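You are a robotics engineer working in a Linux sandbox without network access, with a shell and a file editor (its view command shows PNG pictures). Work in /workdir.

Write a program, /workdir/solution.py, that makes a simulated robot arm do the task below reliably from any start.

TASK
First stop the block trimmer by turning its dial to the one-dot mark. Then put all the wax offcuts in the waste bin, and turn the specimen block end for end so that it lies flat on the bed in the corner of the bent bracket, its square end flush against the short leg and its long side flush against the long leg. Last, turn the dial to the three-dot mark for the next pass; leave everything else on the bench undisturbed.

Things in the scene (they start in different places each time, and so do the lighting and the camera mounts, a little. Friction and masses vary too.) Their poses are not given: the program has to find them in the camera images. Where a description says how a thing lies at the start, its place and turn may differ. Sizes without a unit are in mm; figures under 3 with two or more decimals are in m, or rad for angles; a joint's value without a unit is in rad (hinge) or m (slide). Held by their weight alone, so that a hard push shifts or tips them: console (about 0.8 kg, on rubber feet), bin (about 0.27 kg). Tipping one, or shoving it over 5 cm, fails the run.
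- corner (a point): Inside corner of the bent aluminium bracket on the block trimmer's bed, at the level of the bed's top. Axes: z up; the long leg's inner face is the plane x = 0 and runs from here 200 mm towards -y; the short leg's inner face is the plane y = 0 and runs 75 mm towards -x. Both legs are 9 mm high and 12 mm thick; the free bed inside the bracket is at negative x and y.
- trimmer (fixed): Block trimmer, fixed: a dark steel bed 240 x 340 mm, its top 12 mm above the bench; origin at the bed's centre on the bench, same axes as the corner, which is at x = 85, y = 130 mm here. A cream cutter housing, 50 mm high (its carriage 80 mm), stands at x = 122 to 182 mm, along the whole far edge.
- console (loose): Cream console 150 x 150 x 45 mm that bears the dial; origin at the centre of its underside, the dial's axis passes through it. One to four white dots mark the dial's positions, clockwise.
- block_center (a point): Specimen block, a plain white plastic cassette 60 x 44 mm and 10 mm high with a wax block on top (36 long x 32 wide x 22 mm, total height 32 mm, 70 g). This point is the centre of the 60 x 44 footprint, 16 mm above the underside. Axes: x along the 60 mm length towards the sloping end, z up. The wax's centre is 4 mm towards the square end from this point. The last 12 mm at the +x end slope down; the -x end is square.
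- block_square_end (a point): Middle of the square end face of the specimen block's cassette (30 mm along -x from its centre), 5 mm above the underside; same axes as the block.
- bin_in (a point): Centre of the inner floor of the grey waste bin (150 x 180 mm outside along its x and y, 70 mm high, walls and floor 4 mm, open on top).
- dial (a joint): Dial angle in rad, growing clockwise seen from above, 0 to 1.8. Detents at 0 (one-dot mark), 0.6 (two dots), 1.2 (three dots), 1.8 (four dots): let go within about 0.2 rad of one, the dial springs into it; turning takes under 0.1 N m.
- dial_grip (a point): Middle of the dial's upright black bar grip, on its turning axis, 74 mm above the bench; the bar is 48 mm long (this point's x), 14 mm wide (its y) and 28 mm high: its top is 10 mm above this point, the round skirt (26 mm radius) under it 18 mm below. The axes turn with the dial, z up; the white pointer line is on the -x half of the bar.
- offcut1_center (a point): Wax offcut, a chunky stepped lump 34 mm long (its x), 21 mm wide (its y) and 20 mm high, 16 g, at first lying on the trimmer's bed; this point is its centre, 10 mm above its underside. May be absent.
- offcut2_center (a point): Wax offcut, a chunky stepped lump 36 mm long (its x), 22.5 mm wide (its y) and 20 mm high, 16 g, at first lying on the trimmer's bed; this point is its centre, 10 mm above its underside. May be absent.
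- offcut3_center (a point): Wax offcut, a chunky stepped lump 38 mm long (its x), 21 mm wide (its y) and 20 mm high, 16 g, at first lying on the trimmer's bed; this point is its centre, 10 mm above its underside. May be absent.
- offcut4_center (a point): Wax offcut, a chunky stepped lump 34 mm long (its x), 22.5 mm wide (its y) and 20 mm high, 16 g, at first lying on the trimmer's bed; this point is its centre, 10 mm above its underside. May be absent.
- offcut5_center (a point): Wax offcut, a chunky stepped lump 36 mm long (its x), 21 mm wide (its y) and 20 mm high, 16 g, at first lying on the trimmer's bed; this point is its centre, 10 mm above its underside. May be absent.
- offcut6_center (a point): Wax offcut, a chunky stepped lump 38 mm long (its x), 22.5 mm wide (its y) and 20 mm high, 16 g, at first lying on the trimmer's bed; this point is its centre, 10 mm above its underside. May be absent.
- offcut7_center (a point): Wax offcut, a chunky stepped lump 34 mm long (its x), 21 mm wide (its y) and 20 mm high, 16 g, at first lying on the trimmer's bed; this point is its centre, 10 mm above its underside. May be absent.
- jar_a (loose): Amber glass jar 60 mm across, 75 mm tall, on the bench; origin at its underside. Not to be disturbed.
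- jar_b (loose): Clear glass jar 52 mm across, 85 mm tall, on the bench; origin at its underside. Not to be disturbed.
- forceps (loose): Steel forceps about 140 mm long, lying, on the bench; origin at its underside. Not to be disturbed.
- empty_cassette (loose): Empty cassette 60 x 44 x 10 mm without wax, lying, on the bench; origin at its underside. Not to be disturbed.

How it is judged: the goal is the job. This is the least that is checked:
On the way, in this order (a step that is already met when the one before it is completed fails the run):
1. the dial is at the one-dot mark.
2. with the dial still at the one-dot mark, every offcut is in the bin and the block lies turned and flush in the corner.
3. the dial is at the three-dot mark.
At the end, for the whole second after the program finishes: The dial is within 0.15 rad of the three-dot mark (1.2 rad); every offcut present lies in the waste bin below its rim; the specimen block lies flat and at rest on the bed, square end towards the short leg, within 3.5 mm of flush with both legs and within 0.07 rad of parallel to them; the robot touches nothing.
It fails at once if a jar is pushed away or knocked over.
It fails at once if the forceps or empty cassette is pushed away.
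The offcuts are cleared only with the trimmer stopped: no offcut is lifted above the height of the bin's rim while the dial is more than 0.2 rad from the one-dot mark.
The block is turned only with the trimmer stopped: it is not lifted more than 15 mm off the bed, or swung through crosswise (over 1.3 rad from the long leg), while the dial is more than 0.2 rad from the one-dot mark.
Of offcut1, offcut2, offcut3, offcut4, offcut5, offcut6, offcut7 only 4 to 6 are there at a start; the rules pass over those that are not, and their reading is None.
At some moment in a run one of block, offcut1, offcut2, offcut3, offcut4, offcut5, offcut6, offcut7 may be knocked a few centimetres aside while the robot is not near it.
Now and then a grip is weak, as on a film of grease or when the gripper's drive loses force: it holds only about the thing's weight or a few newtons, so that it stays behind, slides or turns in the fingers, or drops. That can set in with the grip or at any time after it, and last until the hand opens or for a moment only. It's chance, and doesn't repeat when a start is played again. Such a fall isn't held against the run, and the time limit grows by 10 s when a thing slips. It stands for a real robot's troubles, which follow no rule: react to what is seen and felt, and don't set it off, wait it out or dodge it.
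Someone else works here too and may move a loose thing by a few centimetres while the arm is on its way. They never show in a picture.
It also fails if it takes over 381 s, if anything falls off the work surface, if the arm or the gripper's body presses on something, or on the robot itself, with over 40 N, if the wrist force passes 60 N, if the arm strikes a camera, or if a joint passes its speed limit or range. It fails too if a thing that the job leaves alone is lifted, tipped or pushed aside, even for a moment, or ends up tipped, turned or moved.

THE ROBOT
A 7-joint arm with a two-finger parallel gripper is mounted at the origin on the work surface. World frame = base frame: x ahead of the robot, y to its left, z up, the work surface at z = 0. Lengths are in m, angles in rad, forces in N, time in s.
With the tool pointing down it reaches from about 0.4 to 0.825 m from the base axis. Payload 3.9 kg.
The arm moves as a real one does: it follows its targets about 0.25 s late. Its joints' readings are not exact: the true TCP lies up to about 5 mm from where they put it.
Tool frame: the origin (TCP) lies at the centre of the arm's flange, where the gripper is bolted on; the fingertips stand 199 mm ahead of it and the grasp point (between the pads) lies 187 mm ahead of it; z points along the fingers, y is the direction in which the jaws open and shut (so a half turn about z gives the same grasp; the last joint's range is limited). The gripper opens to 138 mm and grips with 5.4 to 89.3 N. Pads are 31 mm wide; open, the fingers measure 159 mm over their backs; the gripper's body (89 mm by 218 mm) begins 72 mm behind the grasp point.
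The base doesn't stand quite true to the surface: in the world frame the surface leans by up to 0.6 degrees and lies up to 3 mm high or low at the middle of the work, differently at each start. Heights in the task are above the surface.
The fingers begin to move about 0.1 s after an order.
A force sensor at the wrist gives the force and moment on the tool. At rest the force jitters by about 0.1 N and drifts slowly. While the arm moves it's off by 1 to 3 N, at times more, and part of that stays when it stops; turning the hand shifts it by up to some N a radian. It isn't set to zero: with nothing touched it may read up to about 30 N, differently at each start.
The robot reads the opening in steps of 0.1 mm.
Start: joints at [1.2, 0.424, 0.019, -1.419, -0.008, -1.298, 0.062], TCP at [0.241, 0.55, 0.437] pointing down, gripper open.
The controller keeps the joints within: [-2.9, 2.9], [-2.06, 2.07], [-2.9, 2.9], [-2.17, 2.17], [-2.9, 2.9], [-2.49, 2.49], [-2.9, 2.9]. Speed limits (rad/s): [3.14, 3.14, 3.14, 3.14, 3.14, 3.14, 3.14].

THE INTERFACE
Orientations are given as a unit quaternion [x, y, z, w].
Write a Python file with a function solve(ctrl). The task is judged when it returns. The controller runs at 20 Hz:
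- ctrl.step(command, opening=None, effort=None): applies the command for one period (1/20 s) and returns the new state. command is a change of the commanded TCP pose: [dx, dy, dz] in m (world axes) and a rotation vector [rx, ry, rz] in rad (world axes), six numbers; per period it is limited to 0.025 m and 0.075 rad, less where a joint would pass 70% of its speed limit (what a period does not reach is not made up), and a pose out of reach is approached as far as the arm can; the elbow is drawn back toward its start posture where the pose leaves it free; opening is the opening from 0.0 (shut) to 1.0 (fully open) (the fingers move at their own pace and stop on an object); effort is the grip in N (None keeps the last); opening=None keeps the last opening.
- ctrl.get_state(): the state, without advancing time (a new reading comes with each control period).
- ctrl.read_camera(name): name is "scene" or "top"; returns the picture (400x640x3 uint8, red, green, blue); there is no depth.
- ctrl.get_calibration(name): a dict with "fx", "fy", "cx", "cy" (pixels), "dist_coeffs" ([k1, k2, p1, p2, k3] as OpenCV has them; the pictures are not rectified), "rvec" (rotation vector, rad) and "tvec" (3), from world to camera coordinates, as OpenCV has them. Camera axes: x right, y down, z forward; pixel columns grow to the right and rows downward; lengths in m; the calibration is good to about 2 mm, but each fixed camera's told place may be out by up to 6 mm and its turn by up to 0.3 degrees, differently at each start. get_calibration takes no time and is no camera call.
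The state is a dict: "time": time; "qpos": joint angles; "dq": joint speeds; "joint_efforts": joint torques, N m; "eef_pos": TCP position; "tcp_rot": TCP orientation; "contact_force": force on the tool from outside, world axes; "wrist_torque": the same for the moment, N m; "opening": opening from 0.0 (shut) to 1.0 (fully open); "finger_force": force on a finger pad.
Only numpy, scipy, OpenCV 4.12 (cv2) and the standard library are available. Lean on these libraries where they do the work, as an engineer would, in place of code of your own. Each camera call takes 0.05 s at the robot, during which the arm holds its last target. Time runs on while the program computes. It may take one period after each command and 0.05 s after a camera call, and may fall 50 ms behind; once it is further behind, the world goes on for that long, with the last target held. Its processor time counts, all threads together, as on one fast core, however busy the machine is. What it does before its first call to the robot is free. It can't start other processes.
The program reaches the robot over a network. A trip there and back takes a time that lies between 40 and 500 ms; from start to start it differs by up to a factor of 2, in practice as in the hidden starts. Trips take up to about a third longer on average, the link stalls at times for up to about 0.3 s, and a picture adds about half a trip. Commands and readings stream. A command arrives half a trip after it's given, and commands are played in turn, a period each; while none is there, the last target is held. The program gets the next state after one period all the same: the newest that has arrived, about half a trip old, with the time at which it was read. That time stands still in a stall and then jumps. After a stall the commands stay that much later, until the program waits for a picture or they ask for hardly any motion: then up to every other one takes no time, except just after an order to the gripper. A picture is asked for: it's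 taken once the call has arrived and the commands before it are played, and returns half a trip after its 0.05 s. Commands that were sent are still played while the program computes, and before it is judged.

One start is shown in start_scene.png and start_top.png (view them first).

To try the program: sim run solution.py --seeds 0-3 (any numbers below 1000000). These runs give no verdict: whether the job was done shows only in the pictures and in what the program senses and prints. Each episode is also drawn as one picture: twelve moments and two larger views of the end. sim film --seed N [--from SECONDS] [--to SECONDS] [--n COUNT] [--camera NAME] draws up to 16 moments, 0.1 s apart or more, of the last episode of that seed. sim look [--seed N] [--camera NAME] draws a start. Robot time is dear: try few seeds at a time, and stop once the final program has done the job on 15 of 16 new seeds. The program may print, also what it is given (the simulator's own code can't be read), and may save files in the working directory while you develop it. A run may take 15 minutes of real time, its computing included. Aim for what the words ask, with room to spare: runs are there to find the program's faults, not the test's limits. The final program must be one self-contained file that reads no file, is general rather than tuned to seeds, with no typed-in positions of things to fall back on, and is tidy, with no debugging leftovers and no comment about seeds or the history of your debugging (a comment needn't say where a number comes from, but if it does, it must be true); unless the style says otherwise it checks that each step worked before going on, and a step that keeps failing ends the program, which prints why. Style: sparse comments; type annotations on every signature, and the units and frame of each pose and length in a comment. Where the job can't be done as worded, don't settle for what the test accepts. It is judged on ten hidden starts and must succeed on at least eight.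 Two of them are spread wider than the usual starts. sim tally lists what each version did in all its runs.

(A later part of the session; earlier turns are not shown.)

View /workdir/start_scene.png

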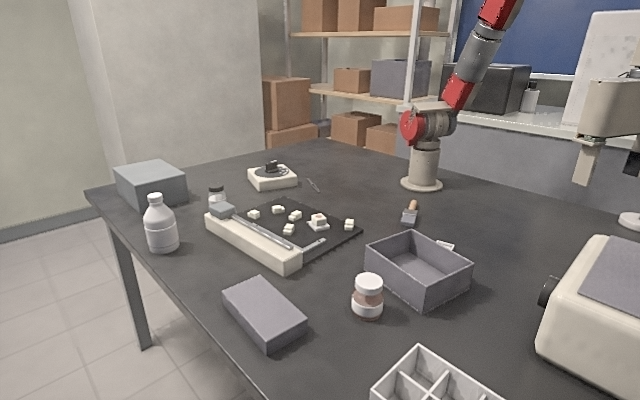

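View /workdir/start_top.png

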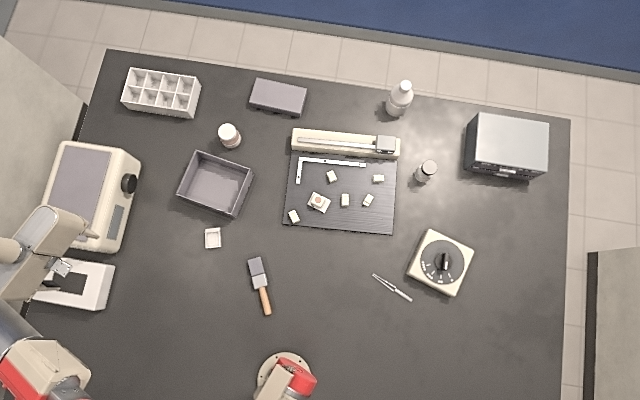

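```bash
cd /workdir; python3 - <<'E'
import sys;sys.path.insert(0,'dev')
from ed import Ed
e=Ed()
e.rep("2 * step > 1.4","2 * step > 1.33")
e.rep('''        self.matrix = np.array([[told["fx"], 0, told["cx"]], [0, told["fy"], told["cy"]], [0, 0, 1.0]])\n''','')
e.rep("    gap: float  # m\n","    gap: float  # m\n    tight_below: float  # world z, m: top of the tallest thing that the fingers pass closely\n")
e.between("        room = [outside_by(rect","        merit =",'''        passed = [(outside_by(rect, *to_local(pose, swept).T[:2]).min(), pose[2] + top)
                  for pose, rect, top in obstacles if pose[2] + top > hand[2] - 0.0025]
        room = [distance for distance, _ in passed]
        tight_below = max([offcut[2] + OFFCUT_TOP] + [top for distance, top in passed if distance < 0.005])
        if len(clutter):
            footprint = (-PAD_WIDTH / 2, PAD_WIDTH / 2, -reach, reach)
            room.append(outside_by(footprint, *to_local(hand, clutter).T[:2]).min())
''')
e.rep("2 * (half_width + margin), merit)","2 * (half_width + margin), tight_below, merit)")
e.rep("arm.rise_to(offcut[2] + HOVER)","arm.rise_to(max(offcut[2] + HOVER, grasp.tight_below + 0.02))")
e.between("    def straddle","        arm.wait(0.2 + arm.delay)",'''    def straddle(self, top: float, z: float, tight_below: float = 0.0) -> bool:
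        """Feel the open fingers down past a thing's `top` to `z`; whether they got deep enough to grip.

        The feeling starts at `tight_below` if that is higher. All three are world heights in m.
        """
        arm = self.arm
        arm.rise_to(max(top, tight_below) + 0.005, 0.15)
''')
e.rep("self.straddle(offcut[2] + OFFCUT_TOP, grasp.tip[2])","self.straddle(offcut[2] + OFFCUT_TOP, grasp.tip[2], grasp.tight_below)")
e.rep("if wary and not self.in_place(placed(CONSOLE_MODEL, console)):","if wary and not self.in_place(placed(CONSOLE_MODEL, console), placed(BLOCK_MODEL, self.seen.block)):")
e.rep('''            self.set_dial(ONE_DOT)
            left =''','''            if self.seen.dial != ONE_DOT:
                self.stop_trimmer()
                continue
            left =''')
e.between("    def set_dial","    def turn_dial",'''    def stop_trimmer(self) -> None:
        for attempt in range(ATTEMPTS):
            if self.seen.dial == ONE_DOT:
                return
            self.turn_dial(ONE_DOT, wary=attempt < 3)
            self.survey()
        if self.seen.dial != ONE_DOT:
            raise Failure(f"the dial stays at {self.seen.dial:.2f} rad instead of at one dot")

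''')
e.between("    def run","def solve",'''    def run(self) -> None:
        self.stop_trimmer()
        for attempt in range(ATTEMPTS):
            self.clear_offcuts()
            if not self.block_seated():
                self.seat_block()
            if self.seen.offcuts:
                continue
            self.turn_dial(THREE_DOTS, wary=attempt < 3)
            self.survey()
            if self.seen.dial == THREE_DOTS and not self.seen.offcuts and self.block_seated():
                return
        raise Failure(f"the bed does not stay in order, or the dial stays at {self.seen.dial:.2f} rad")


''')
e.rep("self.set_dial(ONE_DOT)","self.stop_trimmer()")
e.rep('''        print("Done: no offcut seen outside the bin, block in the corner, dial at three dots.")
''','''        long_gap, short_gap, turn = block_gaps(job.seen.block, job.trimmer)
        print(f"Done: dial at three dots, no offcut seen outside the bin, block {1000 * long_gap:.1f} mm from the "
              f"long leg, {1000 * short_gap:.1f} mm from the short leg and turned by {turn:.2f} rad.")
''')
e.save()
open('dev/dbg.py','w').write(e.t)
open('solution.py','w').write(''.join(l for l in e.t.splitlines(True) if 'DBG' not in l))
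E
cat solution.py | sed -n 1,430p; awk 'length>120' solution.py
```

```bash
cd /workdir; sed -n '431,$p' solution.py
```

```text
"""Stop the block trimmer, bin the offcuts, seat the block in the bracket, restart the trimmer.

Lengths are in m, angles in rad, forces in N, times in s. "World" is the robot's base frame.
A pose is [x, y, z, yaw] of the centre of a thing's underside in the world frame.
"""
from __future__ import annotations

from dataclasses import dataclass
from itertools import product
from typing import Any, Callable, Optional, Sequence

import cv2
import numpy as np
from scipy.optimize import least_squares
from scipy.spatial.transform import Rotation

Array = np.ndarray
Solid = list[Array]  # convex body: faces with corners (m) anticlockwise seen from outside
Rect = tuple[float, float, float, float]  # x0, x1, y0, y1 in m, in a thing's own frame

# Trimmer frame, m.
BED: Rect = (-0.120, 0.120, -0.170, 0.170)
HOUSING: Rect = (0.122, 0.182, -0.170, 0.170)
LONG_LEG: Rect = (0.085, 0.097, -0.070, 0.142)
SHORT_LEG: Rect = (0.010, 0.085, 0.130, 0.142)
WAX_SEAT = np.array([0.085 - 0.022, 0.130 - 0.026])  # the wax's centre when the block is in the corner
BED_TOP, LEG_TOP, HOUSING_TOP = 0.012, 0.021, 0.050

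# Each thing's own frame, m.
CONSOLE: Rect = (-0.075, 0.075, -0.075, 0.075)
CONSOLE_TOP, FACE_TOP, FACE_RADIUS, BAR_TOP, BAR_WIDTH = 0.045, 0.047, 0.066, 0.084, 0.014
BIN: Rect = (-0.075, 0.075, -0.090, 0.090)
BIN_TOP = 0.070
CASSETTE: Rect = (-0.030, 0.030, -0.022, 0.022)
WAX: Rect = (-0.022, 0.014, -0.016, 0.016)
WAX_CENTRE, CASSETTE_TOP, WAX_TOP = -0.004, 0.010, 0.032
OFFCUT: Rect = (-0.018, 0.018, -0.011, 0.011)
OFFCUT_TOP = 0.020
WAX_GREY = np.float32([0.0, 2.0, -1.0])  # colour weights that favour yellowish wax over glare on steel

# Dial angles, rad clockwise. At ONE_DOT the bar is turned BAR_AT_ZERO from the console's x axis.
DETENTS = np.array([0.0, 0.6, 1.2, 1.8])
ONE_DOT, THREE_DOTS, BAR_AT_ZERO = 0.0, 1.2, 0.9

# Tool frame, m.
TIP, MAX_OPENING, PAD_WIDTH, FINGER_THICKNESS = 0.199, 0.138, 0.031, 0.0105

WORKSPACE: Rect = (0.24, 0.96, -0.66, 0.66)  # world, m: the part of the bench that is searched
SHOWING_AREAS: list[Rect] = [(0.48, 0.60, 0.12, 0.24), (0.50, 0.62, -0.22, -0.10), (0.48, 0.60, -0.06, 0.06)]
TRAVEL_HEIGHT = 0.135  # world z of the fingertips, m
NEAREST_UPRIGHT = 0.415  # fingertips from the base axis, m
HOVER, BLOCK_GRIP_HEIGHT = 0.065, 0.015  # fingertips above a thing's underside, m
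BLOCK_GAP, EMPTY_GAP = 0.050, 0.010  # between the pads, m
DIAL_GRIP, OFFCUT_GRIP, BLOCK_GRIP = 8.0, 20.0, 25.0  # N
PERIOD, ACCELERATION = 0.05, 1.2  # s, m/s^2
DOWN = np.array([0.0, 0.0, -1.0])
ATTEMPTS = 6


class Failure(Exception):
    """A step that cannot be completed."""


# ---------------------------------------------------------------- geometry

def wrap(angle: float, period: float = 2 * np.pi) -> float:
    return (angle + period / 2) % period - period / 2


def heading(yaw: float) -> Array:
    return np.array([np.cos(yaw), np.sin(yaw), 0.0])


def turn_z(yaw: float) -> Array:
    c, s = np.cos(yaw), np.sin(yaw)
    return np.array([[c, -s, 0.0], [s, c, 0.0], [0.0, 0.0, 1.0]])


def to_world(pose: Array, points: Any) -> Array:
    """Points (m) from the frame of `pose` to the world."""
    return np.asarray(points, float) @ turn_z(pose[3]).T + pose[:3]


def to_local(pose: Array, points: Any) -> Array:
    """Points (m) from the world to the frame of `pose`."""
    return (np.asarray(points, float) - pose[:3]) @ turn_z(pose[3])


def outline(rect: Rect, z: float = 0.0, grow: float = 0.0) -> Array:
    """Corners (m) of `rect`, grown by `grow` (m), at height `z` (m) in the same frame."""
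    x0, x1, y0, y1 = np.add(rect, [-grow, grow, -grow, grow])
    return np.array([[x0, y0, z], [x1, y0, z], [x1, y1, z], [x0, y1, z]])


def outside_by(rect: Rect, x: Any, y: Any) -> Array:
    """Signed distance (m) of points from `rect`, in its frame; negative inside."""
    dx, dy = np.maximum(rect[0] - x, x - rect[1]), np.maximum(rect[2] - y, y - rect[3])
    return np.hypot(np.maximum(dx, 0), np.maximum(dy, 0)) + np.minimum(np.maximum(dx, dy), 0)


def loft(low: Array, high: Array) -> Solid:
    return [high, low[::-1]] + [np.array([low[i - 1], low[i], high[i], high[i - 1]]) for i in range(4)]


def box(rect: Rect, z0: float, z1: float) -> Solid:
    return loft(outline(rect, z0), outline(rect, z1))


def disc(x: float, z: float, radius: float, corners: int) -> Solid:
    a = np.arange(corners) * 2 * np.pi / corners
    radius *= np.sqrt(2 * np.pi / corners / np.sin(2 * np.pi / corners))  # keeps the area
    return [np.c_[x + radius * np.cos(a), radius * np.sin(a), np.full(corners, z)]]


def placed(model: Sequence[Solid], pose: Array) -> list[Solid]:
    return [[to_world(pose, face) for face in solid] for solid in model]


# Solids are listed so that later ones hide earlier ones.
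TRIMMER_MODEL = [box(BED, 0, BED_TOP), box(LONG_LEG, BED_TOP, LEG_TOP), box(SHORT_LEG, BED_TOP, LEG_TOP),
                 box(HOUSING, 0, HOUSING_TOP), box((0.140, 0.156, -0.15, 0.15), HOUSING_TOP, 0.056),
                 box((0.124, 0.175, -0.150, -0.090), HOUSING_TOP, 0.080)]
BRACKET_MODEL = [[outline(leg, LEG_TOP - 0.002, 0.0005)] for leg in (LONG_LEG, SHORT_LEG)]  # as it shows from above
CONSOLE_MODEL = [loft(outline(CONSOLE), outline(CONSOLE, CONSOLE_TOP, -0.001)), disc(0, FACE_TOP, FACE_RADIUS, 20)]
BLOCK_MODEL = [loft(outline((0.018, 0.030, -0.022, 0.022)), outline((0.018, 0.030, -0.022, 0.022), CASSETTE_TOP)
                    - np.outer([0, 1, 1, 0], [0, 0, 0.007])),
               box((-0.030, 0.018, -0.022, 0.022), 0, CASSETTE_TOP), box(WAX, CASSETTE_TOP, WAX_TOP),
               disc(WAX_CENTRE, WAX_TOP, 0.010, 8)]
OFFCUT_MODEL = [box(OFFCUT, 0, 0.018)]
BIN_MODEL = [box(BIN, 0, BIN_TOP)]


# ---------------------------------------------------------------- cameras and model fitting

class Camera:
    """A fixed camera whose told mount is corrected by sightings of the fingertips."""

    def __init__(self, told: dict[str, Any]) -> None:
        self.focal = np.array([told["fx"], told["fy"]])
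        self.centre = np.array([told["cx"], told["cy"]])
        self.distortion = np.asarray(told["dist_coeffs"], float)
        self.told_rotation = Rotation.from_rotvec(np.ravel(told["rvec"]))
        self.told_place = -self.told_rotation.inv().apply(np.ravel(told["tvec"]))  # world, m
        self.sightings: list[tuple[Array, Array]] = []  # world point (m) and its pixel
        self.mount(np.zeros(6))

    def mount(self, error: Array) -> None:
        """`error`: shift (m, world) and rotation vector (rad, camera axes) from the told mount."""
        self.place = self.told_place + error[:3]
        self.rotation = (Rotation.from_rotvec(error[3:]) * self.told_rotation).as_matrix()

    def project(self, points: Array) -> Array:
        """Pixels of world points (m); unlike cv2.projectPoints, this spends no time on a Jacobian."""
        p = (points - self.place) @ self.rotation.T
        x, y = p[..., 0] / p[..., 2], p[..., 1] / p[..., 2]
        k1, k2, p1, p2, k3 = self.distortion
        r2 = x * x + y * y
        radial = 1 + r2 * (k1 + r2 * (k2 + r2 * k3))
        return np.stack([x * radial + 2 * p1 * x * y + p2 * (r2 + 2 * x * x),
                         y * radial + 2 * p2 * x * y + p1 * (r2 + 2 * y * y)], -1) * self.focal + self.centre

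    def add_sighting(self, point: Array, pixel: Array) -> None:
        """Refit the mount, given that the world point (m) is seen at `pixel`."""
        self.sightings.append((point, pixel))
        points, pixels = (np.array(v) for v in zip(*self.sightings))
        spread = np.array([0.005] * 3 + [0.003] * 3)

        def misfit(u: Array) -> Array:
            self.mount(u * spread)
            return np.r_[(self.project(points) - pixels).ravel() / 0.35, u]

        self.mount(least_squares(misfit, np.zeros(6)).x * spread)


@dataclass
class View:
    camera: Camera
    image: Array  # float32 red, green, blue

    def sample(self, points: Array) -> Array:
        """Colours at a 2-D grid of world points (m)."""
        return cv2.remap(self.image, self.camera.project(points).astype(np.float32), None,
                         cv2.INTER_LINEAR, borderMode=cv2.BORDER_REPLICATE)

    def silhouette(self, solids: Sequence[Solid], grow: int) -> Array:
        """Mask of world solids, grown by `grow` pixels."""
        mask = np.zeros(self.image.shape[:2], np.uint8)
        for solid in solids:
            corners = np.round(16 * self.camera.project(np.vstack(solid))).astype(np.int32)
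            cv2.fillConvexPoly(mask, cv2.convexHull(corners), 1, shift=4)
        return cv2.dilate(mask, cv2.getStructuringElement(cv2.MORPH_ELLIPSE, (2 * grow + 1,) * 2)) > 0


def grid(rect: Rect, z: float, pitch: float) -> Array:
    """Points (m) over `rect` at height `z`, `pitch` apart; rows go along x, columns along y."""
    x, y = np.meshgrid(np.arange(rect[0], rect[1] + pitch / 2, pitch),
                       np.arange(rect[2], rect[3] + pitch / 2, pitch), indexing="ij")
    return np.dstack([x, y, np.full_like(x, z)])


def coverage(camera: Camera, solids: Sequence[Solid], pixels: Array) -> tuple[Array, Array]:
    """Share of each pixel (rows: u, v, 1) taken by each visible face, and the share left over."""
    layers, rest = [], np.ones(pixels.shape[1], np.float32)
    for solid in reversed(solids):
        shares = []
        for face in solid:
            corners = camera.project(face)
            edges = np.concatenate([corners[1:], corners[:1]]) - corners
            normals = edges[:, ::-1] * [1, -1]
            if np.sum(normals * (corners - corners[0])) >= 0:
                continue
            normals /= 1.4 * np.linalg.norm(normals, axis=1, keepdims=True) + 1e-9  # blur, pixels
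            lines = np.c_[-normals, 0.5 + np.sum(normals * corners, 1)].astype(np.float32)
            shares.append(np.maximum(1 - np.clip(lines @ pixels, 0, 1).sum(0), 0))
        if shares:
            total = np.sum(shares, 0)
            layers += [share * rest / np.maximum(total, 1) for share in shares]
            rest = rest * np.maximum(1 - total, 0)
    return np.array(layers), rest


class Patch:
    """The pixels round a model, explained as flat-coloured faces before a background."""

    def __init__(self, view: View, solids: Sequence[Solid], grow: int = 3,
                 hidden: Optional[Array] = None, background: Optional[Array] = None) -> None:
        mask = view.silhouette(solids, grow)
        if hidden is not None:
            mask &= ~hidden
        v, u = np.nonzero(mask)
        if len(u) < 20:
            raise Failure("a thing is out of the camera's sight")
        self.camera = view.camera
        self.pixels = np.array([u, v, np.ones_like(u)], np.float32)
        self.colours = view.image[v, u]
        self.ground = np.array([np.ones(len(u)), (u - u.mean()) / 20, (v - v.mean()) / 20])
        if background is not None:
            self.ground = np.vstack([self.ground, background[v, u].mean(1) / 100])
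        self.weights = np.ones(len(u))

    def error(self, solids: Sequence[Solid]) -> Array:
        layers, rest = coverage(self.camera, solids, self.pixels)
        basis = np.vstack([layers, rest * self.ground])
        weighted = basis * self.weights ** 2
        colours = np.linalg.solve(weighted @ basis.T + 1e-3 * np.eye(len(basis)), weighted @ self.colours)
        return basis.T @ colours - self.colours

    def cost(self, solids: Sequence[Solid]) -> float:
        return float(np.mean(np.log1p(np.mean(self.error(solids) ** 2, 1) / 25 ** 2)))


def fit(patches: Sequence[Patch], model: Callable[[Array], list[Solid]], start: Array,
        scale: Sequence[float], rounds: int = 3) -> Array:
    """Robust fit of a model's parameters; `scale` is a small step of each, 0 to keep it fixed."""
    steps = np.diag(scale)[np.nonzero(scale)]

    def misfit(u: Array) -> Array:
        solids = model(start + (u - 1) @ steps)
        return np.concatenate([(p.error(solids) * p.weights[:, None]).ravel() for p in patches])

    u = np.ones(len(steps))
    for _ in range(rounds):
        u = least_squares(misfit, u, diff_step=0.05, xtol=5e-3, ftol=1e-3, max_nfev=8).x
        solids = model(start + (u - 1) @ steps)
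        for p in patches:
            p.weights = (1 + np.mean(p.error(solids) ** 2, 1) / 30 ** 2) ** -0.5
    return start + (u - 1) @ steps


def fit_pose(views: Sequence[View], model: Sequence[Solid], pose: Array, grow: int = 3,
             rounds: int = 3) -> Array:
    """Refined world pose; its height is fitted too when there are two views."""
    patches = [Patch(view, placed(model, pose), grow) for view in views]
    scale = [0.003, 0.003, 0.003 if len(views) > 1 else 0.0, 0.05]
    return fit(patches, lambda p: placed(model, p), pose, scale, rounds)


def best_match(picture: Array, points: Array, pattern: Callable[[Array, Array], Array], radius: float,
               yaws: Array) -> tuple[Array, float]:
    """World [x, y, yaw] where `pattern` (x, y in m, own frame, within `radius`) best matches, and the score."""
    pitch = points[1, 0, 0] - points[0, 0, 0]
    half = int(radius / pitch)
    offsets = grid((-half * pitch, half * pitch) * 2, 0.0, pitch)
    best = (np.zeros(3), -np.inf)
    for yaw in yaws:
        local = offsets @ turn_z(yaw)
        score = cv2.filter2D(picture, -1, pattern(local[..., 0], local[..., 1]).astype(np.float32))
        at = np.unravel_index(np.argmax(score), score.shape)
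        if score[at] > best[1]:
            best = (np.r_[points[at][:2], yaw], float(score[at]))
    return best


def contrast(bright: Array, dark: Array) -> Array:
    return bright / bright.sum() - dark / dark.sum()


# ---------------------------------------------------------------- finding things

def find_trimmer(top: View, scene: View) -> Array:
    """World pose of the trimmer: its height from both views, the rest from its bracket."""
    def pattern(x: Array, y: Array) -> Array:
        legs = np.minimum(outside_by(LONG_LEG, x, y), outside_by(SHORT_LEG, x, y))
        housing = outside_by(HOUSING, x - 0.008, y)  # stands higher, so is seen farther off
        bed = outside_by(BED, x, y) < 0
        return (contrast(legs < 0, (legs > 0.004) & (legs < 0.016))
                + contrast(housing < 0, bed | (housing > 0.006) & (housing < 0.02)))

    points = grid(WORKSPACE, LEG_TOP, 0.004)
    (x, y, yaw), score = best_match(top.sample(points).mean(2), points, pattern, 0.27,
                                    np.arange(-0.9, 0.91, 0.04))
    if score < 60:
        raise Failure("the trimmer is not seen")
    pose = fit_pose([top], TRIMMER_MODEL, np.array([x, y, 0.0, yaw]), rounds=2)
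    ray = np.r_[(top.camera.place - pose[:3]) / top.camera.place[2], 0]
    patch = Patch(scene, placed(TRIMMER_MODEL, pose), 5)
    pose = min((pose + z * ray for z in np.arange(-0.014, 0.015, 0.002)),
               key=lambda p: patch.cost(placed(TRIMMER_MODEL, p)))
    return fit_pose([top], BRACKET_MODEL, fit_pose([top, scene], TRIMMER_MODEL, pose), 2)


def find_console(top: View, z: float) -> Array:
    """World pose of the console, standing at height `z` (m, world); its dots are on its -x side."""
    def pattern(x: Array, y: Array) -> Array:
        r, edge = np.hypot(x, y), outside_by(CONSOLE, x, y)
        cream = (r > FACE_RADIUS + 0.002) & (edge < 0)
        return (2 * contrast(cream, (r < FACE_RADIUS - 0.002) & (r > 0.03))
                + contrast(cream, (edge > 0.004) & (edge < 0.02)))

    points = grid(WORKSPACE, z + CONSOLE_TOP, 0.004)
    (x, y, yaw), score = best_match(top.sample(points).mean(2), points, pattern, 0.125,
                                    np.arange(0, np.pi / 2, np.pi / 24))
    if score < 100:
        raise Failure("the console is not seen")
    pose = fit_pose([top], CONSOLE_MODEL, np.array([x, y, z, yaw]))
    yaws = pose[3] + np.arange(4) * np.pi / 2
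    marks = [np.mean(radial_lines(top, pose, y + np.pi + BAR_AT_ZERO - DETENTS, (0.039, 0.047), FACE_TOP))
             for y in yaws]
    pose[3] = wrap(yaws[np.argmax(marks)])
    return pose


def radial_lines(top: View, pose: Array, yaws: Array, span: tuple[float, float], z: float) -> Array:
    """Strength of an even white line along each world yaw; `span` and `z` in m from `pose`."""
    strip = grid((*span, -0.007, 0.007), z, 0.001)
    strengths = []
    for yaw in yaws:
        grey = top.sample(to_world(np.r_[pose[:3], yaw], strip)).mean(2)
        ridge = grey[:, 5:-5] - (grey[:, :-10] + grey[:, 10:]) / 2
        strengths.append(np.max(ridge.mean(0) - ridge.std(0)))
    return np.array(strengths)


def read_dial(top: View, console: Array) -> float:
    """Dial angle (rad), snapped to a detent if it is near one."""
    angles = np.arange(-0.3, 2.1, 0.03)
    line = radial_lines(top, console, console[3] + np.pi + BAR_AT_ZERO - angles, (0.004, 0.021), BAR_TOP)
    if line.max() < 15:
        raise Failure("the dial's pointer is not seen")
    weights = np.maximum(line - 0.6 * line.max(), 0)
    angle = float(weights @ angles / weights.sum())
    detent = float(DETENTS[np.argmin(abs(DETENTS - angle))])
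    return detent if abs(angle - detent) < 0.2 else angle


def find_bin(top: View, trimmer: Array, console: Array, last: Optional[Array]) -> Array:
    """World pose of the bin, from the four edges of its rim; `last` is its world pose when last seen."""
    pitch, z = 0.003, trimmer[2] + BIN_TOP

    def search(centre: Array, reach: float, yaws: Array) -> tuple[float, Array]:
        best = (-np.inf, centre)
        local = grid((-reach, reach) * 2, 0.0, pitch)
        for yaw in yaws:
            points = to_world(np.r_[centre[:2], z, yaw], local)
            shade = np.log(top.sample(points).mean(2) + 20)
            sides = []
            for axis, half, length in ((0, 0.073, 0.165), (1, 0.088, 0.135)):
                plane = shade if axis == 0 else shade.T.copy()
                edge = abs(cv2.blur(plane - np.roll(plane, 1, 0), (7, 1)))
                edge = np.maximum(edge, np.roll(edge, -1, 0))
                edge = cv2.blur(edge / (edge + 0.12), (round(length / pitch), 1))
                sides += [np.roll(edge if axis == 0 else edge.T, s * round(half / pitch), axis) for s in (-1, 1)]
            score = np.mean(sides, 0) + np.min(sides, 0)
            on_trimmer, on_console = to_local(trimmer, points), to_local(console, points)
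            radius = np.hypot(points[..., 0], points[..., 1])
            score *= ((outside_by((BED[0], HOUSING[1], *BED[2:]), on_trimmer[..., 0], on_trimmer[..., 1]) > 0.06)
                      & (outside_by(CONSOLE, on_console[..., 0], on_console[..., 1]) > 0.06)
                      & (outside_by((-reach + 0.09, reach - 0.09) * 2, local[..., 0], local[..., 1]) < 0)
                      & (radius > 0.38) & (radius < 0.85) & (points[..., 0] > 0.25))
            at = np.unravel_index(np.argmax(score), score.shape)
            if score[at] > best[0]:
                best = (float(score[at]), np.r_[points[at][:2], trimmer[2], yaw])
        return best

    score, pose = (0.0, None) if last is None else search(last, 0.12, last[3] + np.arange(-0.06, 0.07, 0.03))
    console_side = np.sign(to_local(trimmer, console[:3])[1])
    for side in (-console_side, console_side):
        if score < 1.05:
            _, rough = search(to_world(trimmer, [0, side * 0.38, 0]), 0.36, np.arange(-np.pi / 2, np.pi / 2, 0.05))
            score, pose = max((score, pose), search(rough, 0.11, rough[3] + np.arange(-0.04, 0.05, 0.02)),
                              key=lambda found: found[0])
    if score < 0.9:
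        raise Failure("the bin is not seen")
    return pose


def support(trimmer: Array, point: Array) -> float:
    """World height (m) of the bed or bench under a world point (m)."""
    x, y, _ = to_local(trimmer, point[:3])
    return trimmer[2] + (BED_TOP if outside_by(BED, x, y) < 0 else 0.0)


def find_block(top: View, trimmer: Array) -> Array:
    """World pose of the block, found by the pink specimen in its wax."""
    points = to_world(trimmer, grid((-0.17, 0.12, -0.22, 0.22), BED_TOP + WAX_TOP, 0.002))
    colours = top.sample(points)
    pink = np.minimum(colours[..., 0] - 2 * colours[..., 1] + colours[..., 2], colours[..., 0] - colours[..., 1])
    grey = colours.mean(2)
    score = cv2.GaussianBlur(pink, (0, 0), 2.5) - cv2.GaussianBlur(pink, (0, 0), 8)
    ring = np.hypot(*grid((-0.014, 0.014) * 2, 0, 0.002).T[:2])
    score *= cv2.erode(grey, (ring < 0.0125).astype(np.uint8)) > 0.55 * np.percentile(grey, 99)
    at = np.unravel_index(np.argmax(score), score.shape)
    if score[at] < 5:
        raise Failure("the block is not seen")
    spot = np.r_[points[at][:2], support(trimmer, points[at])]

    def about_spot(yaw: float) -> Array:
        return np.r_[spot - WAX_CENTRE * heading(yaw), yaw]

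    hidden = top.silhouette(placed(TRIMMER_MODEL[1:4], trimmer), 1)
        solids.append(box((-PAD_WIDTH / 2, PAD_WIDTH / 2, *sorted([side * (gap + 0.0035), side * (gap + FINGER_THICKNESS)])), near, TIP))
            ((0.0, OFFCUT[3], 0.0), (np.pi / 2, OFFCUT[1], -0.004 if by_ends else 0.004)), (0.0, -0.006, 0.006, -0.012, 0.012),
```

```text
    hidden &= ~top.silhouette(placed([disc(0, WAX_TOP, 0.016, 8)], about_spot(0.0)), 0)
    around = placed([box((-0.036, 0.036) * 2, 0, CASSETTE_TOP)], np.r_[spot, 0])
    patch = Patch(top, around, 1, hidden)
    yaws = np.arange(0, 2 * np.pi, np.pi / 24)
    yaw = yaws[np.argmin([patch.cost(placed(BLOCK_MODEL, about_spot(y))) for y in yaws])]
    pose = about_spot(yaw)
    for _ in range(2):  # shadows bias the outline, but not the specimen
        patch = Patch(top, placed([disc(WAX_CENTRE, WAX_TOP, 0.012, 12)], pose), 0)
        patch.ground = patch.ground[:1]
        pose = fit([patch], lambda p: placed(BLOCK_MODEL[-1:], p), pose, [0.002, 0.002, 0, 0], 1)

    grey = View(top.camera, cv2.GaussianBlur(top.image.mean(2), (0, 0), 0.6))
    clear = View(top.camera, 1 - top.silhouette(placed(TRIMMER_MODEL[1:4], trimmer), 2).astype(np.float32))
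    footprint = grid((-0.037, 0.037, -0.029, 0.029), 0.015, 0.001)

    def edge_alignment(candidate: Array) -> float:
        at = to_world(candidate, footprint)
        along, across = np.gradient(grey.sample(at)) * clear.sample(at)
        return np.sum(abs(along.sum(1)) ** 3) + np.sum(abs(across.sum(0)) ** 3)

    def outline_contrast(candidate: Array) -> float:
        """How much darker it gets across the outline; the sloping end lies farther from the wax."""
        corners = outline(CASSETTE, 0.005)
        sides = np.linspace(corners, np.roll(corners, 1, 0), 30)[3:-3]
        outwards = np.array([[-1, 0, 0], [0, -1, 0], [1, 0, 0], [0, 1, 0]])
        inner, outer = (to_world(candidate, sides + step * outwards) for step in (-0.003, 0.003))
        return np.sum(np.mean((grey.sample(inner) - grey.sample(outer)) * clear.sample(inner) * clear.sample(outer), 0))

    spot = to_world(pose, [WAX_CENTRE, 0, 0])
    yaw = max((about_spot(yaw + turn) for turn in np.arange(-0.2, 0.201, 0.01)), key=edge_alignment)[3]
    return max((about_spot(yaw + k * np.pi / 2) for k in range(4)), key=outline_contrast)


def find_offcuts(top: View, first: View, trimmer: Array, others: Sequence[Solid],
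                 expected: int) -> tuple[list[Array], Array]:
    """World poses of the offcuts outside the world solids `others`, and world points (m) of the clutter.

    Off the bed an offcut is a bright thing of the right size that is not in the `first` view. One that
    touches clutter is believed only while fewer than `expected` are found.
    """
    pitch = 0.002
    points = grid(WORKSPACE, trimmer[2] + BED_TOP + OFFCUT_TOP / 2, pitch)
    on_trimmer = to_local(trimmer, points)
    off_bed = outside_by(BED, on_trimmer[..., 0], on_trimmer[..., 1]) > 0.01
    white = np.median(top.sample(to_world(trimmer, grid((0.164, 0.174, -0.08, 0.15), HOUSING_TOP, pitch))) @ WAX_GREY)
    hidden = top.silhouette(placed(TRIMMER_MODEL[1:], trimmer) + list(others), 1)
    unknown = View(top.camera, hidden.astype(np.float32)).sample(points) > 0.3

    def bright_in(view: View) -> Array:
        grey = view.image @ WAX_GREY
        ground = cv2.morphologyEx(cv2.GaussianBlur(grey, (0, 0), 1.2), cv2.MORPH_OPEN, np.ones((15, 15), np.uint8))
        return (View(top.camera, (grey - ground) / np.maximum(white - ground, 50)).sample(points) > 0.45) & ~unknown

    def opened(mask: Array) -> Array:
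        return cv2.morphologyEx(mask.astype(np.uint8), cv2.MORPH_OPEN, np.ones((3, 3), np.uint8))

    bright, old = bright_in(top), bright_in(first) & off_bed
    vanished = opened(old & ~bright)
    grey = top.sample(points) @ WAX_GREY
    sure, doubtful = [], []
    count, labels, stats, _ = cv2.connectedComponentsWithStats(opened(bright))
    for label in range(1, count):
        column, row, width, height, area = stats[label]
        if area * pitch ** 2 < 2e-4:
            continue
        window, around = (np.s_[max(row - n, 0):row + height + n, max(column - n, 0):column + width + n]
                          for n in (12, 30))
        blob, group = labels[window] == label, sure
        if off_bed[window][blob].mean() > 0.5:
            blob = opened(blob & ~old[window]) > 0
            if not 3e-4 < blob.sum() * pitch ** 2 < 15e-4 or vanished[around].sum() * pitch ** 2 > 2.5e-4:
                continue
            group = sure if blob.sum() > 0.85 * area else doubtful
        for x, y, yaw in split_blob(blob, unknown[window], grey[window] / white, points[window]):
            group.append(np.array([x, y, support(trimmer, np.array([x, y, 0])), yaw]))
    found = sure + doubtful[:max(expected - len(sure), 0)]

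    offcuts, clutter = [], points[bright & off_bed]
    for pose in found:
        neighbours = [solid for other in found if other is not pose for solid in placed(OFFCUT_MODEL, other)]
        patch = Patch(top, placed(OFFCUT_MODEL, pose), 3, hidden | top.silhouette(neighbours, 1))
        better = fit([patch], lambda p: placed(OFFCUT_MODEL, p), pose, [0.003, 0.003, 0, 0.1], 2)
        offcuts.append(better if np.linalg.norm(better[:2] - pose[:2]) < 0.012 else pose)
        clutter = clutter[outside_by(OFFCUT, *to_local(offcuts[-1], clutter).T[:2]) > 0.008]
    return offcuts, clutter


def split_blob(blob: Array, unknown: Array, whiteness: Array, points: Array) -> list[Array]:
    """World [x, y, yaw] of the offcuts that make up a bright blob; glare has no sharp outline and is left out."""
    def pattern(x: Array, y: Array) -> Array:
        edge = outside_by(OFFCUT, x, y)
        return ((edge < 0) - 0.15 * ((edge > 0.002) & (edge < 0.006))) / np.sum(edge < 0)

    evidence = np.where(blob, 1.0, np.where(unknown, 0.0, -1.0)).astype(np.float32)
    places = []
    while True:
        place, score = best_match(evidence, points, pattern, 0.028, np.arange(0, np.pi, np.pi / 12))
        if score < (0.45 if places else 0.25):
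            return places
        local = to_local(np.insert(place, 2, 0.0), points)
        edge = outside_by(OFFCUT, local[..., 0], local[..., 1])
        evidence[(edge < 0.002) & blob] = -0.3
        around = whiteness[(edge > 0.004) & (edge < 0.012) & ~unknown & ~blob]
        inside = np.median(whiteness[(edge < 0) & blob])
        step = inside - np.median(around) if len(around) else 0.0
        if inside + 2 * step > 1.33:
            places.append(place)


def hand_model(state: dict[str, Any], length: float) -> list[Solid]:
    """The last `length` (m) of the fingers and their pads, in the world."""
    gap, near = state["opening"] * MAX_OPENING / 2, TIP - length
    solids = []
    for side in (-1, 1):
        solids.append(box((-PAD_WIDTH / 2, PAD_WIDTH / 2, *sorted([side * (gap + 0.0035), side * (gap + FINGER_THICKNESS)])), near, TIP))
        solids.append(box((-0.0135, 0.0135, *sorted([side * gap, side * (gap + 0.0035)])), max(near, TIP - 0.045), TIP))
    rotation = Rotation.from_quat(state["tcp_rot"]).as_matrix()
    return [[face @ rotation.T + state["eef_pos"] for face in solid] for solid in solids]


def sight_fingers(view: View, empty: View, state: dict[str, Any]) -> bool:
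    """Correct the camera's mount by where it sees the fingertips; `empty` is the view without them."""
    camera = view.camera
    tip = state["eef_pos"] + Rotation.from_quat(state["tcp_rot"]).apply([0, 0, TIP])
    jaw = Rotation.from_quat(state["tcp_rot"]).apply([0, 1, 0])
    fingers = sorted(hand_model(state, 0.08), key=lambda s: -abs((np.mean(s[0], 0) - camera.place) @ jaw))
    pixel = np.linalg.norm(tip - camera.place) / camera.focal[0]  # m

    def shifted(by: Array, solids: Sequence[Solid] = fingers) -> list[Solid]:
        return [[face + pixel * by @ camera.rotation[:2] for face in solid] for solid in solids]

    wide = Patch(view, hand_model(state, 0.015), 10, background=empty.image)
    shifts = grid((-7.5, 7.5) * 2, 0, 1.25)[..., :2].reshape(-1, 2)
    costs = np.array([wide.cost(shifted(by)) for by in shifts])
    start = shifts[np.argmin(costs)]
    close = Patch(view, shifted(start, hand_model(state, 0.03)), 3, background=empty.image)
    by = fit([close], shifted, start, [1.0, 1.0])
    if costs.min() > 0.8 * np.median(costs) or np.linalg.norm(by - start) > 3:
        return False
    camera.add_sighting(tip, camera.project(tip + pixel * by @ camera.rotation[:2]))
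    return True


def likeness(before: View, now: View, solids: Sequence[Solid], hand: Sequence[Solid]) -> float:
    """Correlation of fine detail round world solids between two views, where the hand is not."""
    mask = before.silhouette(solids, 3) & ~now.silhouette(hand, 3)
    if mask.sum() < 40:
        return 1.0
    details = []
    for view in (before, now):
        shade = np.log(view.image.mean(2) + 20)
        details.append((cv2.GaussianBlur(shade, (0, 0), 0.8) - cv2.GaussianBlur(shade, (0, 0), 2.0))[mask])
    return float(np.corrcoef(details)[0, 1])


# ---------------------------------------------------------------- the arm

def tool_rotation(tip: Array, yaw: float, lean: float) -> Rotation:
    """Fingers down at `tip` (m, world), tool x along world `yaw`, leaned by `lean` towards that yaw.

    Close to the base the fingers also point inwards, which keeps the elbow within its range.
    """
    inwards = max(NEAREST_UPRIGHT - np.hypot(tip[0], tip[1]), 0) / 0.33
    return (Rotation.from_rotvec(inwards * heading(np.arctan2(tip[1], tip[0]) + np.pi / 2))
            * Rotation.from_euler("ZYX", [yaw, -lean, np.pi]))


class Arm:
    """Moves the point between the fingertips; `tip` is its target (m, world)."""

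    def __init__(self, ctrl: Any) -> None:
        self.ctrl = ctrl
        self.state = ctrl.get_state()
        self.rotation = Rotation.from_quat(self.state["tcp_rot"])
        self.tip = self.measured_tip()
        self.yaw, self.lean = float(self.rotation.as_euler("ZYX")[0]), 0.0
        self.opening, self.effort = 1.0, 20.0
        self.delay = 0.4  # s that a picture takes, as a measure of the link

    def measured_tip(self) -> Array:
        return self.state["eef_pos"] + Rotation.from_quat(self.state["tcp_rot"]).apply([0, 0, TIP])

    def gap(self) -> float:
        return self.state["opening"] * MAX_OPENING

    def send(self, command: Array) -> None:
        self.state = self.ctrl.step(command, self.opening, self.effort)

    def step(self, tip: Array, yaw: float, lean: float) -> None:
        rotation = tool_rotation(tip, yaw, lean)
        shift = tip - self.tip - rotation.apply([0, 0, TIP]) + self.rotation.apply([0, 0, TIP])
        turn = (rotation * self.rotation.inv()).as_rotvec()
        self.tip, self.yaw, self.lean, self.rotation = np.array(tip), yaw, lean, rotation
        self.send(np.r_[shift, turn])

    def wait(self, duration: float) -> list[dict[str, Any]]:
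        """Hold still until the readings have advanced by `duration` (s); returns them."""
        states, end = [], self.state["time"] + duration
        while self.state["time"] < end or len(states) < duration / PERIOD:
            self.send(np.zeros(6))
            states.append(self.state)
        return states

    def settle(self) -> None:
        self.wait(0.25 + self.delay)
        for _ in range(12):
            before = self.measured_tip()
            self.wait(0.14)
            if np.linalg.norm(self.measured_tip() - before) < 0.0004:
                return

    def trim(self) -> None:
        """Come to rest in free space and order away the difference between target and reading."""
        self.settle()
        shift = self.tip - self.rotation.apply([0, 0, TIP]) - self.state["eef_pos"]
        turn = (self.rotation * Rotation.from_quat(self.state["tcp_rot"]).inv()).as_rotvec()
        if np.linalg.norm(shift) < 0.0035 and np.linalg.norm(turn) < 0.008:
            shift, turn = 0.3 * shift, 0.3 * turn  # mostly joint friction, which passes
        steps = 2 + int(max(np.linalg.norm(shift) / 0.005, np.linalg.norm(turn) / 0.02))
        for _ in range(steps):
            self.send(np.r_[shift, turn] / steps)

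    def follow(self, path: Callable[[float], Array], yaw: Optional[float], lean: float, speed: float,
               turn_rate: float) -> None:
        """Ease along `path` (0..1 to world m) at a top `speed` (m/s) and `turn_rate` (rad/s)."""
        yaw0, lean0 = self.yaw, self.lean
        yaw = yaw0 if yaw is None else yaw
        points = np.array([path(u) for u in np.linspace(0, 1, 9)])
        length = np.linalg.norm(np.diff(points, axis=0), axis=1).sum() + TIP * abs(lean - lean0)
        bearings = np.arctan2(points[:, 1], points[:, 0])
        last_joint = abs(yaw - yaw0 - bearings[-1] + bearings[0]) + 2 * abs(lean - lean0)
        turn = max(np.hypot(yaw - yaw0, lean - lean0), 0.75 * last_joint)
        duration = max(1.5 * length / speed, 1.5 * turn / turn_rate, np.sqrt(6 * length / ACCELERATION))
        for t in np.linspace(0, 1, int(duration / PERIOD) + 3)[1:]:
            u = t * t * (3 - 2 * t)
            self.step(path(u), yaw0 + u * (yaw - yaw0), lean0 + u * (lean - lean0))

    def line(self, tip: Array, yaw: Optional[float] = None, speed: float = 0.25, turn_rate: float = 1.1) -> None:
        start = self.tip
        self.follow(lambda u: start + u * (tip - start), yaw, self.lean, speed, turn_rate)

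    def rise_to(self, z: float, speed: float = 0.25) -> None:
        self.line(np.r_[self.tip[:2], z], speed=speed)

    def swing(self, tip: Array, yaw: float, lean: float = 0.0, speed: float = 0.44) -> None:
        """Go round the base to `tip` (m, world), rising first if the hand is low."""
        if self.tip[2] < TRAVEL_HEIGHT - 0.001:
            self.rise_to(TRAVEL_HEIGHT)
        start, end = (np.array([np.hypot(p[0], p[1]), np.arctan2(p[1], p[0]), p[2]]) for p in (self.tip, tip))

        def path(u: float) -> Array:
            radius, bearing, z = start + u * (end - start)
            return radius * heading(bearing) + [0, 0, z]

        self.follow(path, yaw, lean, speed, 1.1)

    def feel(self, direction: Array, distance: float, limit: float) -> bool:
        """From rest, creep `distance` (m) along a world direction. Stops where `limit` (N) resists, if it does."""
        rest = np.mean([s["contact_force"] for s in self.wait(0.15)], 0)
        stride = PERIOD * 0.0035 / (0.2 + self.delay)
        start, offset = self.tip, self.tip - self.measured_tip()
        gone, stale, idle = 0.0, 0, 0
        while idle * PERIOD < 0.3 + self.delay:
            time = self.state["time"]
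            if stale < 2:
                idle += gone >= distance
                gone = min(gone + stride, distance)
            self.step(start + gone * direction, self.yaw, self.lean)
            stale = stale + 1 if self.state["time"] == time else 0
            force = (rest - self.state["contact_force"]) @ direction
            if force > limit:
                reached = (self.measured_tip() + offset - start) @ direction
                self.step(start + min(reached, gone) * direction, self.yaw, self.lean)
                return True
        return False

    def lift_off(self, height: float) -> None:
        """Rise `height` (m) from a contact, and wait for joint friction to let the hand follow."""
< truncated lines 279-339 >
                 (trimmer, HOUSING, HOUSING_TOP), (seen.block, CASSETTE, WAX_TOP), (seen.bin, BIN, BIN_TOP),
                 (seen.console, CONSOLE, CONSOLE_TOP)]
    obstacles += [(other, OFFCUT, OFFCUT_TOP) for other in seen.offcuts if other is not offcut]
    clutter = seen.clutter[np.linalg.norm(seen.clutter[:, :2] - offcut[:2], axis=1) < 0.07]
    grasps = []
    for (turn, half_width, cost), slide, margin, height in product(
            ((0.0, OFFCUT[3], 0.0), (np.pi / 2, OFFCUT[1], -0.004 if by_ends else 0.004)), (0.0, -0.006, 0.006, -0.012, 0.012),
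            (0.011, 0.007, 0.004), (0.007, 0.012, 0.015)):
        yaw = nearest_yaw(offcut[3] + turn, offcut)
        hand = np.r_[offcut[:3] + slide * heading(yaw) + [0, 0, height], yaw]
        reach = half_width + margin + FINGER_THICKNESS
        finger = grid((-PAD_WIDTH / 2, PAD_WIDTH / 2, half_width, reach), 0, 0.0026).reshape(-1, 3)
        swept = to_world(hand, np.vstack([finger, finger * [1, -1, 1]]))
        passed = [(outside_by(rect, *to_local(pose, swept).T[:2]).min(), pose[2] + top)
                  for pose, rect, top in obstacles if pose[2] + top > hand[2] - 0.0025]
        room = [distance for distance, _ in passed]
        tight_below = max([offcut[2] + OFFCUT_TOP] + [top for distance, top in passed if distance < 0.005])
        if len(clutter):
            footprint = (-PAD_WIDTH / 2, PAD_WIDTH / 2, -reach, reach)
            room.append(outside_by(footprint, *to_local(hand, clutter).T[:2]).min())
        merit = min(*room, 0.008) + 0.6 * min(margin, 0.009) - cost - 0.2 * abs(slide) - 0.8 * height
        grasps.append(Grasp(hand[:3], yaw, 2 * (half_width + margin), tight_below, merit))
    return max(grasps, key=lambda g: g.merit)


def block_gaps(block: Array, trimmer: Array) -> tuple[float, float, float]:
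    """The block's gaps (m) to the long and the short leg, and its turn (rad) from the wanted heading."""
    long_gap, short_gap = WAX_SEAT - to_local(trimmer, to_world(block, [WAX_CENTRE, 0, 0]))[:2]
    return long_gap, short_gap, wrap(block[3] - trimmer[3] + np.pi / 2)


class Job:
    def __init__(self, ctrl: Any) -> None:
        self.ctrl = ctrl
        self.arm = Arm(ctrl)
        self.park = (self.arm.tip, self.arm.yaw)  # world, m and rad: hides nothing from the cameras
        self.cameras = {name: Camera(ctrl.get_calibration(name)) for name in ("top", "scene")}
        self.arm.wait(0.2)
        started = self.arm.state["time"]
        self.first = {name: self.look(name, 2) for name in self.cameras}
        self.arm.wait(0.1)
        self.arm.delay = float(np.clip((self.arm.state["time"] - started - 0.15) / 4 * 0.8, 0.1, 0.7))
        self.calibrate()
        self.trimmer = find_trimmer(self.first["top"], self.first["scene"])
        self.unbinned = 0  # offcuts seen and not yet let go over the bin
        self.empty_spots: list[Array] = []  # world, m: where the fingers shut on nothing; twice marks a reflection
        self.seen = self.interpret(self.first["top"], self.first["scene"], None)

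    def look(self, name: str, frames: int = 1) -> View:
        return View(self.cameras[name], np.mean([self.ctrl.read_camera(name) for _ in range(frames)], 0, np.float32))

    def calibrate(self) -> None:
        """Show the fingers to the scene camera upright, and to the top camera leaning out from under the arm."""
        self.arm.set_gap(0.055)
        place = self.cameras["scene"].place
        facing = np.arctan2(place[1], place[0] - 0.5) - 0.4
        self.show_fingers("scene", facing, 0.0, [SHOWING_AREAS[i] for i in (2, 0, 1)], 1)
        self.show_fingers("top", -np.pi / 2, 0.8, SHOWING_AREAS, 2)

    def show_fingers(self, name: str, yaw: float, lean: float, areas: Sequence[Rect], wanted: int) -> None:
        """Get `wanted` sightings, each before the darkest, plainest background of a world area (m)."""
        empty = self.first[name]

        def glare(tip: Array) -> float:
            rotation = tool_rotation(tip, yaw, lean)
            state = {"eef_pos": tip - rotation.apply([0, 0, TIP]), "tcp_rot": rotation.as_quat(), "opening": 0.4}
            behind = empty.image[empty.silhouette(hand_model(state, 0.03), 8)]
            return behind.mean() + 2 * behind.std()

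        for area in areas:
            self.arm.swing(min(grid(area, TRAVEL_HEIGHT, 0.04).reshape(-1, 3), key=glare), yaw, lean)
            self.arm.trim()
            self.arm.settle()
            view = self.look(name)
            self.arm.wait(0.1)
            sight_fingers(view, empty, self.arm.state)
            if len(view.camera.sightings) >= wanted:
                return
        if not empty.camera.sightings:
            raise Failure(f"the {name} camera does not see the fingers")

    def interpret(self, top: View, scene: View, last_bin: Optional[Array]) -> Survey:
        console = find_console(top, self.trimmer[2])
        waste = find_bin(top, self.trimmer, console, last_bin)
        block = find_block(top, self.trimmer)
        others = placed(BIN_MODEL, waste) + placed(CONSOLE_MODEL, console) + placed(BLOCK_MODEL, block)
        offcuts, clutter = find_offcuts(top, self.first["top"], self.trimmer, others, self.unbinned)
        offcuts = [o for o in offcuts if sum(np.linalg.norm(o[:2] - p[:2]) < 0.012 for p in self.empty_spots) < 2]
        self.unbinned = max(self.unbinned, len(offcuts))
        return Survey(scene, console, read_dial(top, console), waste, block, offcuts, clutter)

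    def survey(self) -> None:
        self.arm.swing(*self.park)
        self.arm.wait(0.2)
        try:
            self.seen = self.interpret(self.look("top"), self.look("scene"), self.seen.bin)
        except Failure:
            self.arm.trim()
            self.arm.settle()
            self.seen = self.interpret(self.look("top", 3), self.look("scene"), None)

    def in_place(self, *things: list[Solid], least: float = 0.75) -> bool:
        """Whether each of the things (world solids) still looks as in the last survey."""
        now = self.look("scene")
        self.arm.wait(0.05)
        state = self.arm.state
        body = np.vstack(box((-0.045, 0.045, -0.109, 0.109), 0, TIP - 0.084))
        hand = [[np.vstack([np.vstack(solid) for solid in hand_model(state, 0.084)])],
                [Rotation.from_quat(state["tcp_rot"]).apply(body) + state["eef_pos"]]]
        scores = [likeness(self.seen.scene, now, solids, hand) for solids in things]
        return min(scores) > least

    def straddle(self, top: float, z: float, tight_below: float = 0.0) -> bool:
        """Feel the open fingers down past a thing's `top` to `z`; whether they got deep enough to grip.

        The feeling starts at `tight_below` if that is higher. All three are world heights in m.
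        """
        arm = self.arm
        arm.rise_to(max(top, tight_below) + 0.005, 0.15)
        arm.wait(0.2 + arm.delay)
        if not arm.feel(DOWN, arm.tip[2] - z, 6.0):
            return True
        arm.rise_to(arm.tip[2] + 0.002)
        return arm.tip[2] < top - 0.005

    def stop_trimmer(self) -> None:
        for attempt in range(ATTEMPTS):
            if self.seen.dial == ONE_DOT:
                return
            self.turn_dial(ONE_DOT, wary=attempt < 3)
            self.survey()
        if self.seen.dial != ONE_DOT:
            raise Failure(f"the dial stays at {self.seen.dial:.2f} rad instead of at one dot")

    def turn_dial(self, angle: float, wary: bool) -> None:
        arm, console = self.arm, self.seen.console
        turn = self.seen.dial - angle
        yaw = nearest_yaw(console[3] + BAR_AT_ZERO - self.seen.dial + turn / 2, console) - turn / 2
        arm.set_gap(0.05)
        arm.swing(np.r_[console[:2], TRAVEL_HEIGHT], yaw)
        arm.trim()
        if wary and not self.in_place(placed(CONSOLE_MODEL, console), placed(BLOCK_MODEL, self.seen.block)):
            return
        if self.straddle(console[2] + BAR_TOP, console[2] + BAR_TOP - 0.017):
            if abs(arm.close(DIAL_GRIP) - BAR_WIDTH) < 0.005:
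                arm.line(arm.tip, yaw + turn, turn_rate=0.8)
                arm.settle()
            arm.open(0.04)

    def clear_offcuts(self) -> None:
        setbacks = 0
        while self.seen.offcuts:
            if setbacks >= ATTEMPTS:
                raise Failure(f"{len(self.seen.offcuts)} offcut(s) cannot be brought to the bin")
            if self.seen.dial != ONE_DOT:
                self.stop_trimmer()
                continue
            left = len(self.seen.offcuts)
            if self.pick_offcut(wary=setbacks < 3, by_ends=setbacks in (3, 5)):
                self.drop_offcut(left)
            self.survey()
            setbacks = 0 if len(self.seen.offcuts) < left else setbacks + 1

    def pick_offcut(self, wary: bool, by_ends: bool) -> bool:
        arm = self.arm
        grasp, offcut = max(((plan_grasp(o, self.seen, self.trimmer, by_ends), o) for o in self.seen.offcuts),
                            key=lambda pair: pair[0].merit)
        arm.set_gap(grasp.gap)
        arm.swing(np.r_[grasp.tip[:2], TRAVEL_HEIGHT], grasp.yaw)
        arm.rise_to(max(offcut[2] + HOVER, grasp.tight_below + 0.02))
        arm.trim()
        near = [placed(OFFCUT_MODEL, o) for o in self.seen.offcuts if np.linalg.norm(o[:2] - offcut[:2]) < 0.08]
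        if wary and not self.in_place(placed(BLOCK_MODEL, self.seen.block), *near):
            return False
        if not self.straddle(offcut[2] + OFFCUT_TOP, grasp.tip[2], grasp.tight_below):
            return False
        if arm.close(OFFCUT_GRIP) < EMPTY_GAP:
            print("The fingers shut on nothing.")
            self.empty_spots.append(offcut)
            self.unbinned -= 1
        else:
            arm.rise_to(TRAVEL_HEIGHT)
            arm.wait(0.2)
            if arm.gap() > EMPTY_GAP:
                return True
            print("The offcut stayed behind.")
        arm.set_gap(grasp.gap)
        return False

    def drop_offcut(self, number: int) -> None:
        arm = self.arm
        for attempt in range(3):
            spot = to_world(self.seen.bin, [0.012 * (-1) ** number, 0.024 * (number % 3 - 1), BIN_TOP + 0.015])
            arm.swing(np.r_[spot[:2], TRAVEL_HEIGHT], np.copysign(np.pi / 2, arm.yaw), speed=0.3)
            arm.trim()
            if attempt == 2 or arm.gap() < EMPTY_GAP or self.in_place(placed(BIN_MODEL, self.seen.bin), least=0.55):
                break
            self.survey()
        if arm.gap() < EMPTY_GAP:
            print("The offcut fell on the way.")
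            arm.set_gap(0.045)
            return
        arm.rise_to(spot[2])
        arm.wait(0.25)
        arm.open(arm.gap() + 0.025)
        self.unbinned -= 1

    def block_seated(self, strict: bool = False) -> bool:
        """Whether the block was last seen in the corner; unless `strict`, allowing for the camera's error."""
        gap_limit, turn_limit = (0.0018, 0.05) if strict else (0.0026, 0.1)  # m, rad
        long_gap, short_gap, turn = block_gaps(self.seen.block, self.trimmer)
        return max(abs(long_gap), abs(short_gap)) < gap_limit and abs(turn) < turn_limit

    def seat_block(self) -> None:
        for attempt in range(ATTEMPTS):
            if self.block_seated(strict=attempt < 2):
                return
            self.stop_trimmer()
            self.move_block(wary=attempt < 3)
            self.survey()
        if not self.block_seated():
            raise Failure("the block does not end up flush in the corner")

    def move_block(self, wary: bool) -> None:
        arm, block, trimmer = self.arm, self.seen.block, self.trimmer
        turn = -block_gaps(block, trimmer)[2]
        end_yaw = trimmer[3] + np.copysign(np.pi / 2, turn)
        grip = to_world(block, [WAX_CENTRE, 0, BLOCK_GRIP_HEIGHT])
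        arm.set_gap(BLOCK_GAP)
        arm.swing(np.r_[grip[:2], TRAVEL_HEIGHT], end_yaw - turn)
        arm.rise_to(block[2] + HOVER)
        arm.trim()
        if wary and not self.in_place(placed(BLOCK_MODEL, block)):
            return
        if not self.straddle(block[2] + WAX_TOP, grip[2]):
            return
        if abs(arm.close(BLOCK_GRIP) - 2 * WAX[3]) < 0.004:
            if not self.carry_to_corner(end_yaw, arm.measured_tip()[2] - block[2]):
                print("The block slipped.")
        arm.open(BLOCK_GAP)
        arm.rise_to(arm.tip[2] + 0.025, 0.1)

    def carry_to_corner(self, yaw: float, hold: float) -> bool:
        """Turn the block and push it against both legs, the tips `hold` (m) above its underside; False if it slips."""
        arm, trimmer = self.arm, self.trimmer
        bed = trimmer[2] + BED_TOP  # world z, m
        corners = to_local(trimmer, to_world(self.seen.block, outline(CASSETTE)))
        behind_a_leg = np.any(corners[:, :2] > [LONG_LEG[0] + 0.003, SHORT_LEG[2] + 0.003])
        lift = 0.014 if behind_a_leg else 0.006

        def short_of_seat(by: float) -> Array:
            """World place (m) of the tips with the lifted block `by` (m) from both legs."""
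            return to_world(trimmer, [*(WAX_SEAT - by), BED_TOP + hold + lift])

        def holding() -> bool:
            return abs(arm.gap() - 2 * WAX[3]) < 0.003

        arm.rise_to(bed + hold + lift, 0.08)
        for by, turned in ((0.03, arm.yaw), (0.03, yaw), (0.009, yaw)):
            arm.line(short_of_seat(by), turned, 0.12)
            if not holding():
                return False
        arm.trim()
        arm.feel(DOWN, lift + 0.007, 3.0)
        if arm.measured_tip()[2] > bed + WAX_TOP - 0.009:
            return False
        arm.lift_off(0.003)
        for direction in (heading(trimmer[3]), heading(trimmer[3] + np.pi / 2)):
            arm.settle()
            if not holding():
                return False
            arm.feel(direction, 0.021, 3.0)
        arm.rise_to(arm.tip[2] - 0.003)
        arm.settle()
        return True

    def run(self) -> None:
        self.stop_trimmer()
        for attempt in range(ATTEMPTS):
            self.clear_offcuts()
            if not self.block_seated():
                self.seat_block()
            if self.seen.offcuts:
                continue
            self.turn_dial(THREE_DOTS, wary=attempt < 3)
            self.survey()
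            if self.seen.dial == THREE_DOTS and not self.seen.offcuts and self.block_seated():
                return
        raise Failure(f"the bed does not stay in order, or the dial stays at {self.seen.dial:.2f} rad")


def solve(ctrl: Any) -> None:
    cv2.setNumThreads(1)
    try:
        job = Job(ctrl)
        job.run()
        long_gap, short_gap, turn = block_gaps(job.seen.block, job.trimmer)
        print(f"Done: dial at three dots, no offcut seen outside the bin, block {1000 * long_gap:.1f} mm from the "
              f"long leg, {1000 * short_gap:.1f} mm from the short leg and turned by {turn:.2f} rad.")
        if job.unbinned > 0:
            print(f"{job.unbinned} offcut(s) left the fingers early and were not seen again outside the bin.")
    except Failure as failure:
        print(f"Stopped: {failure}.")
```

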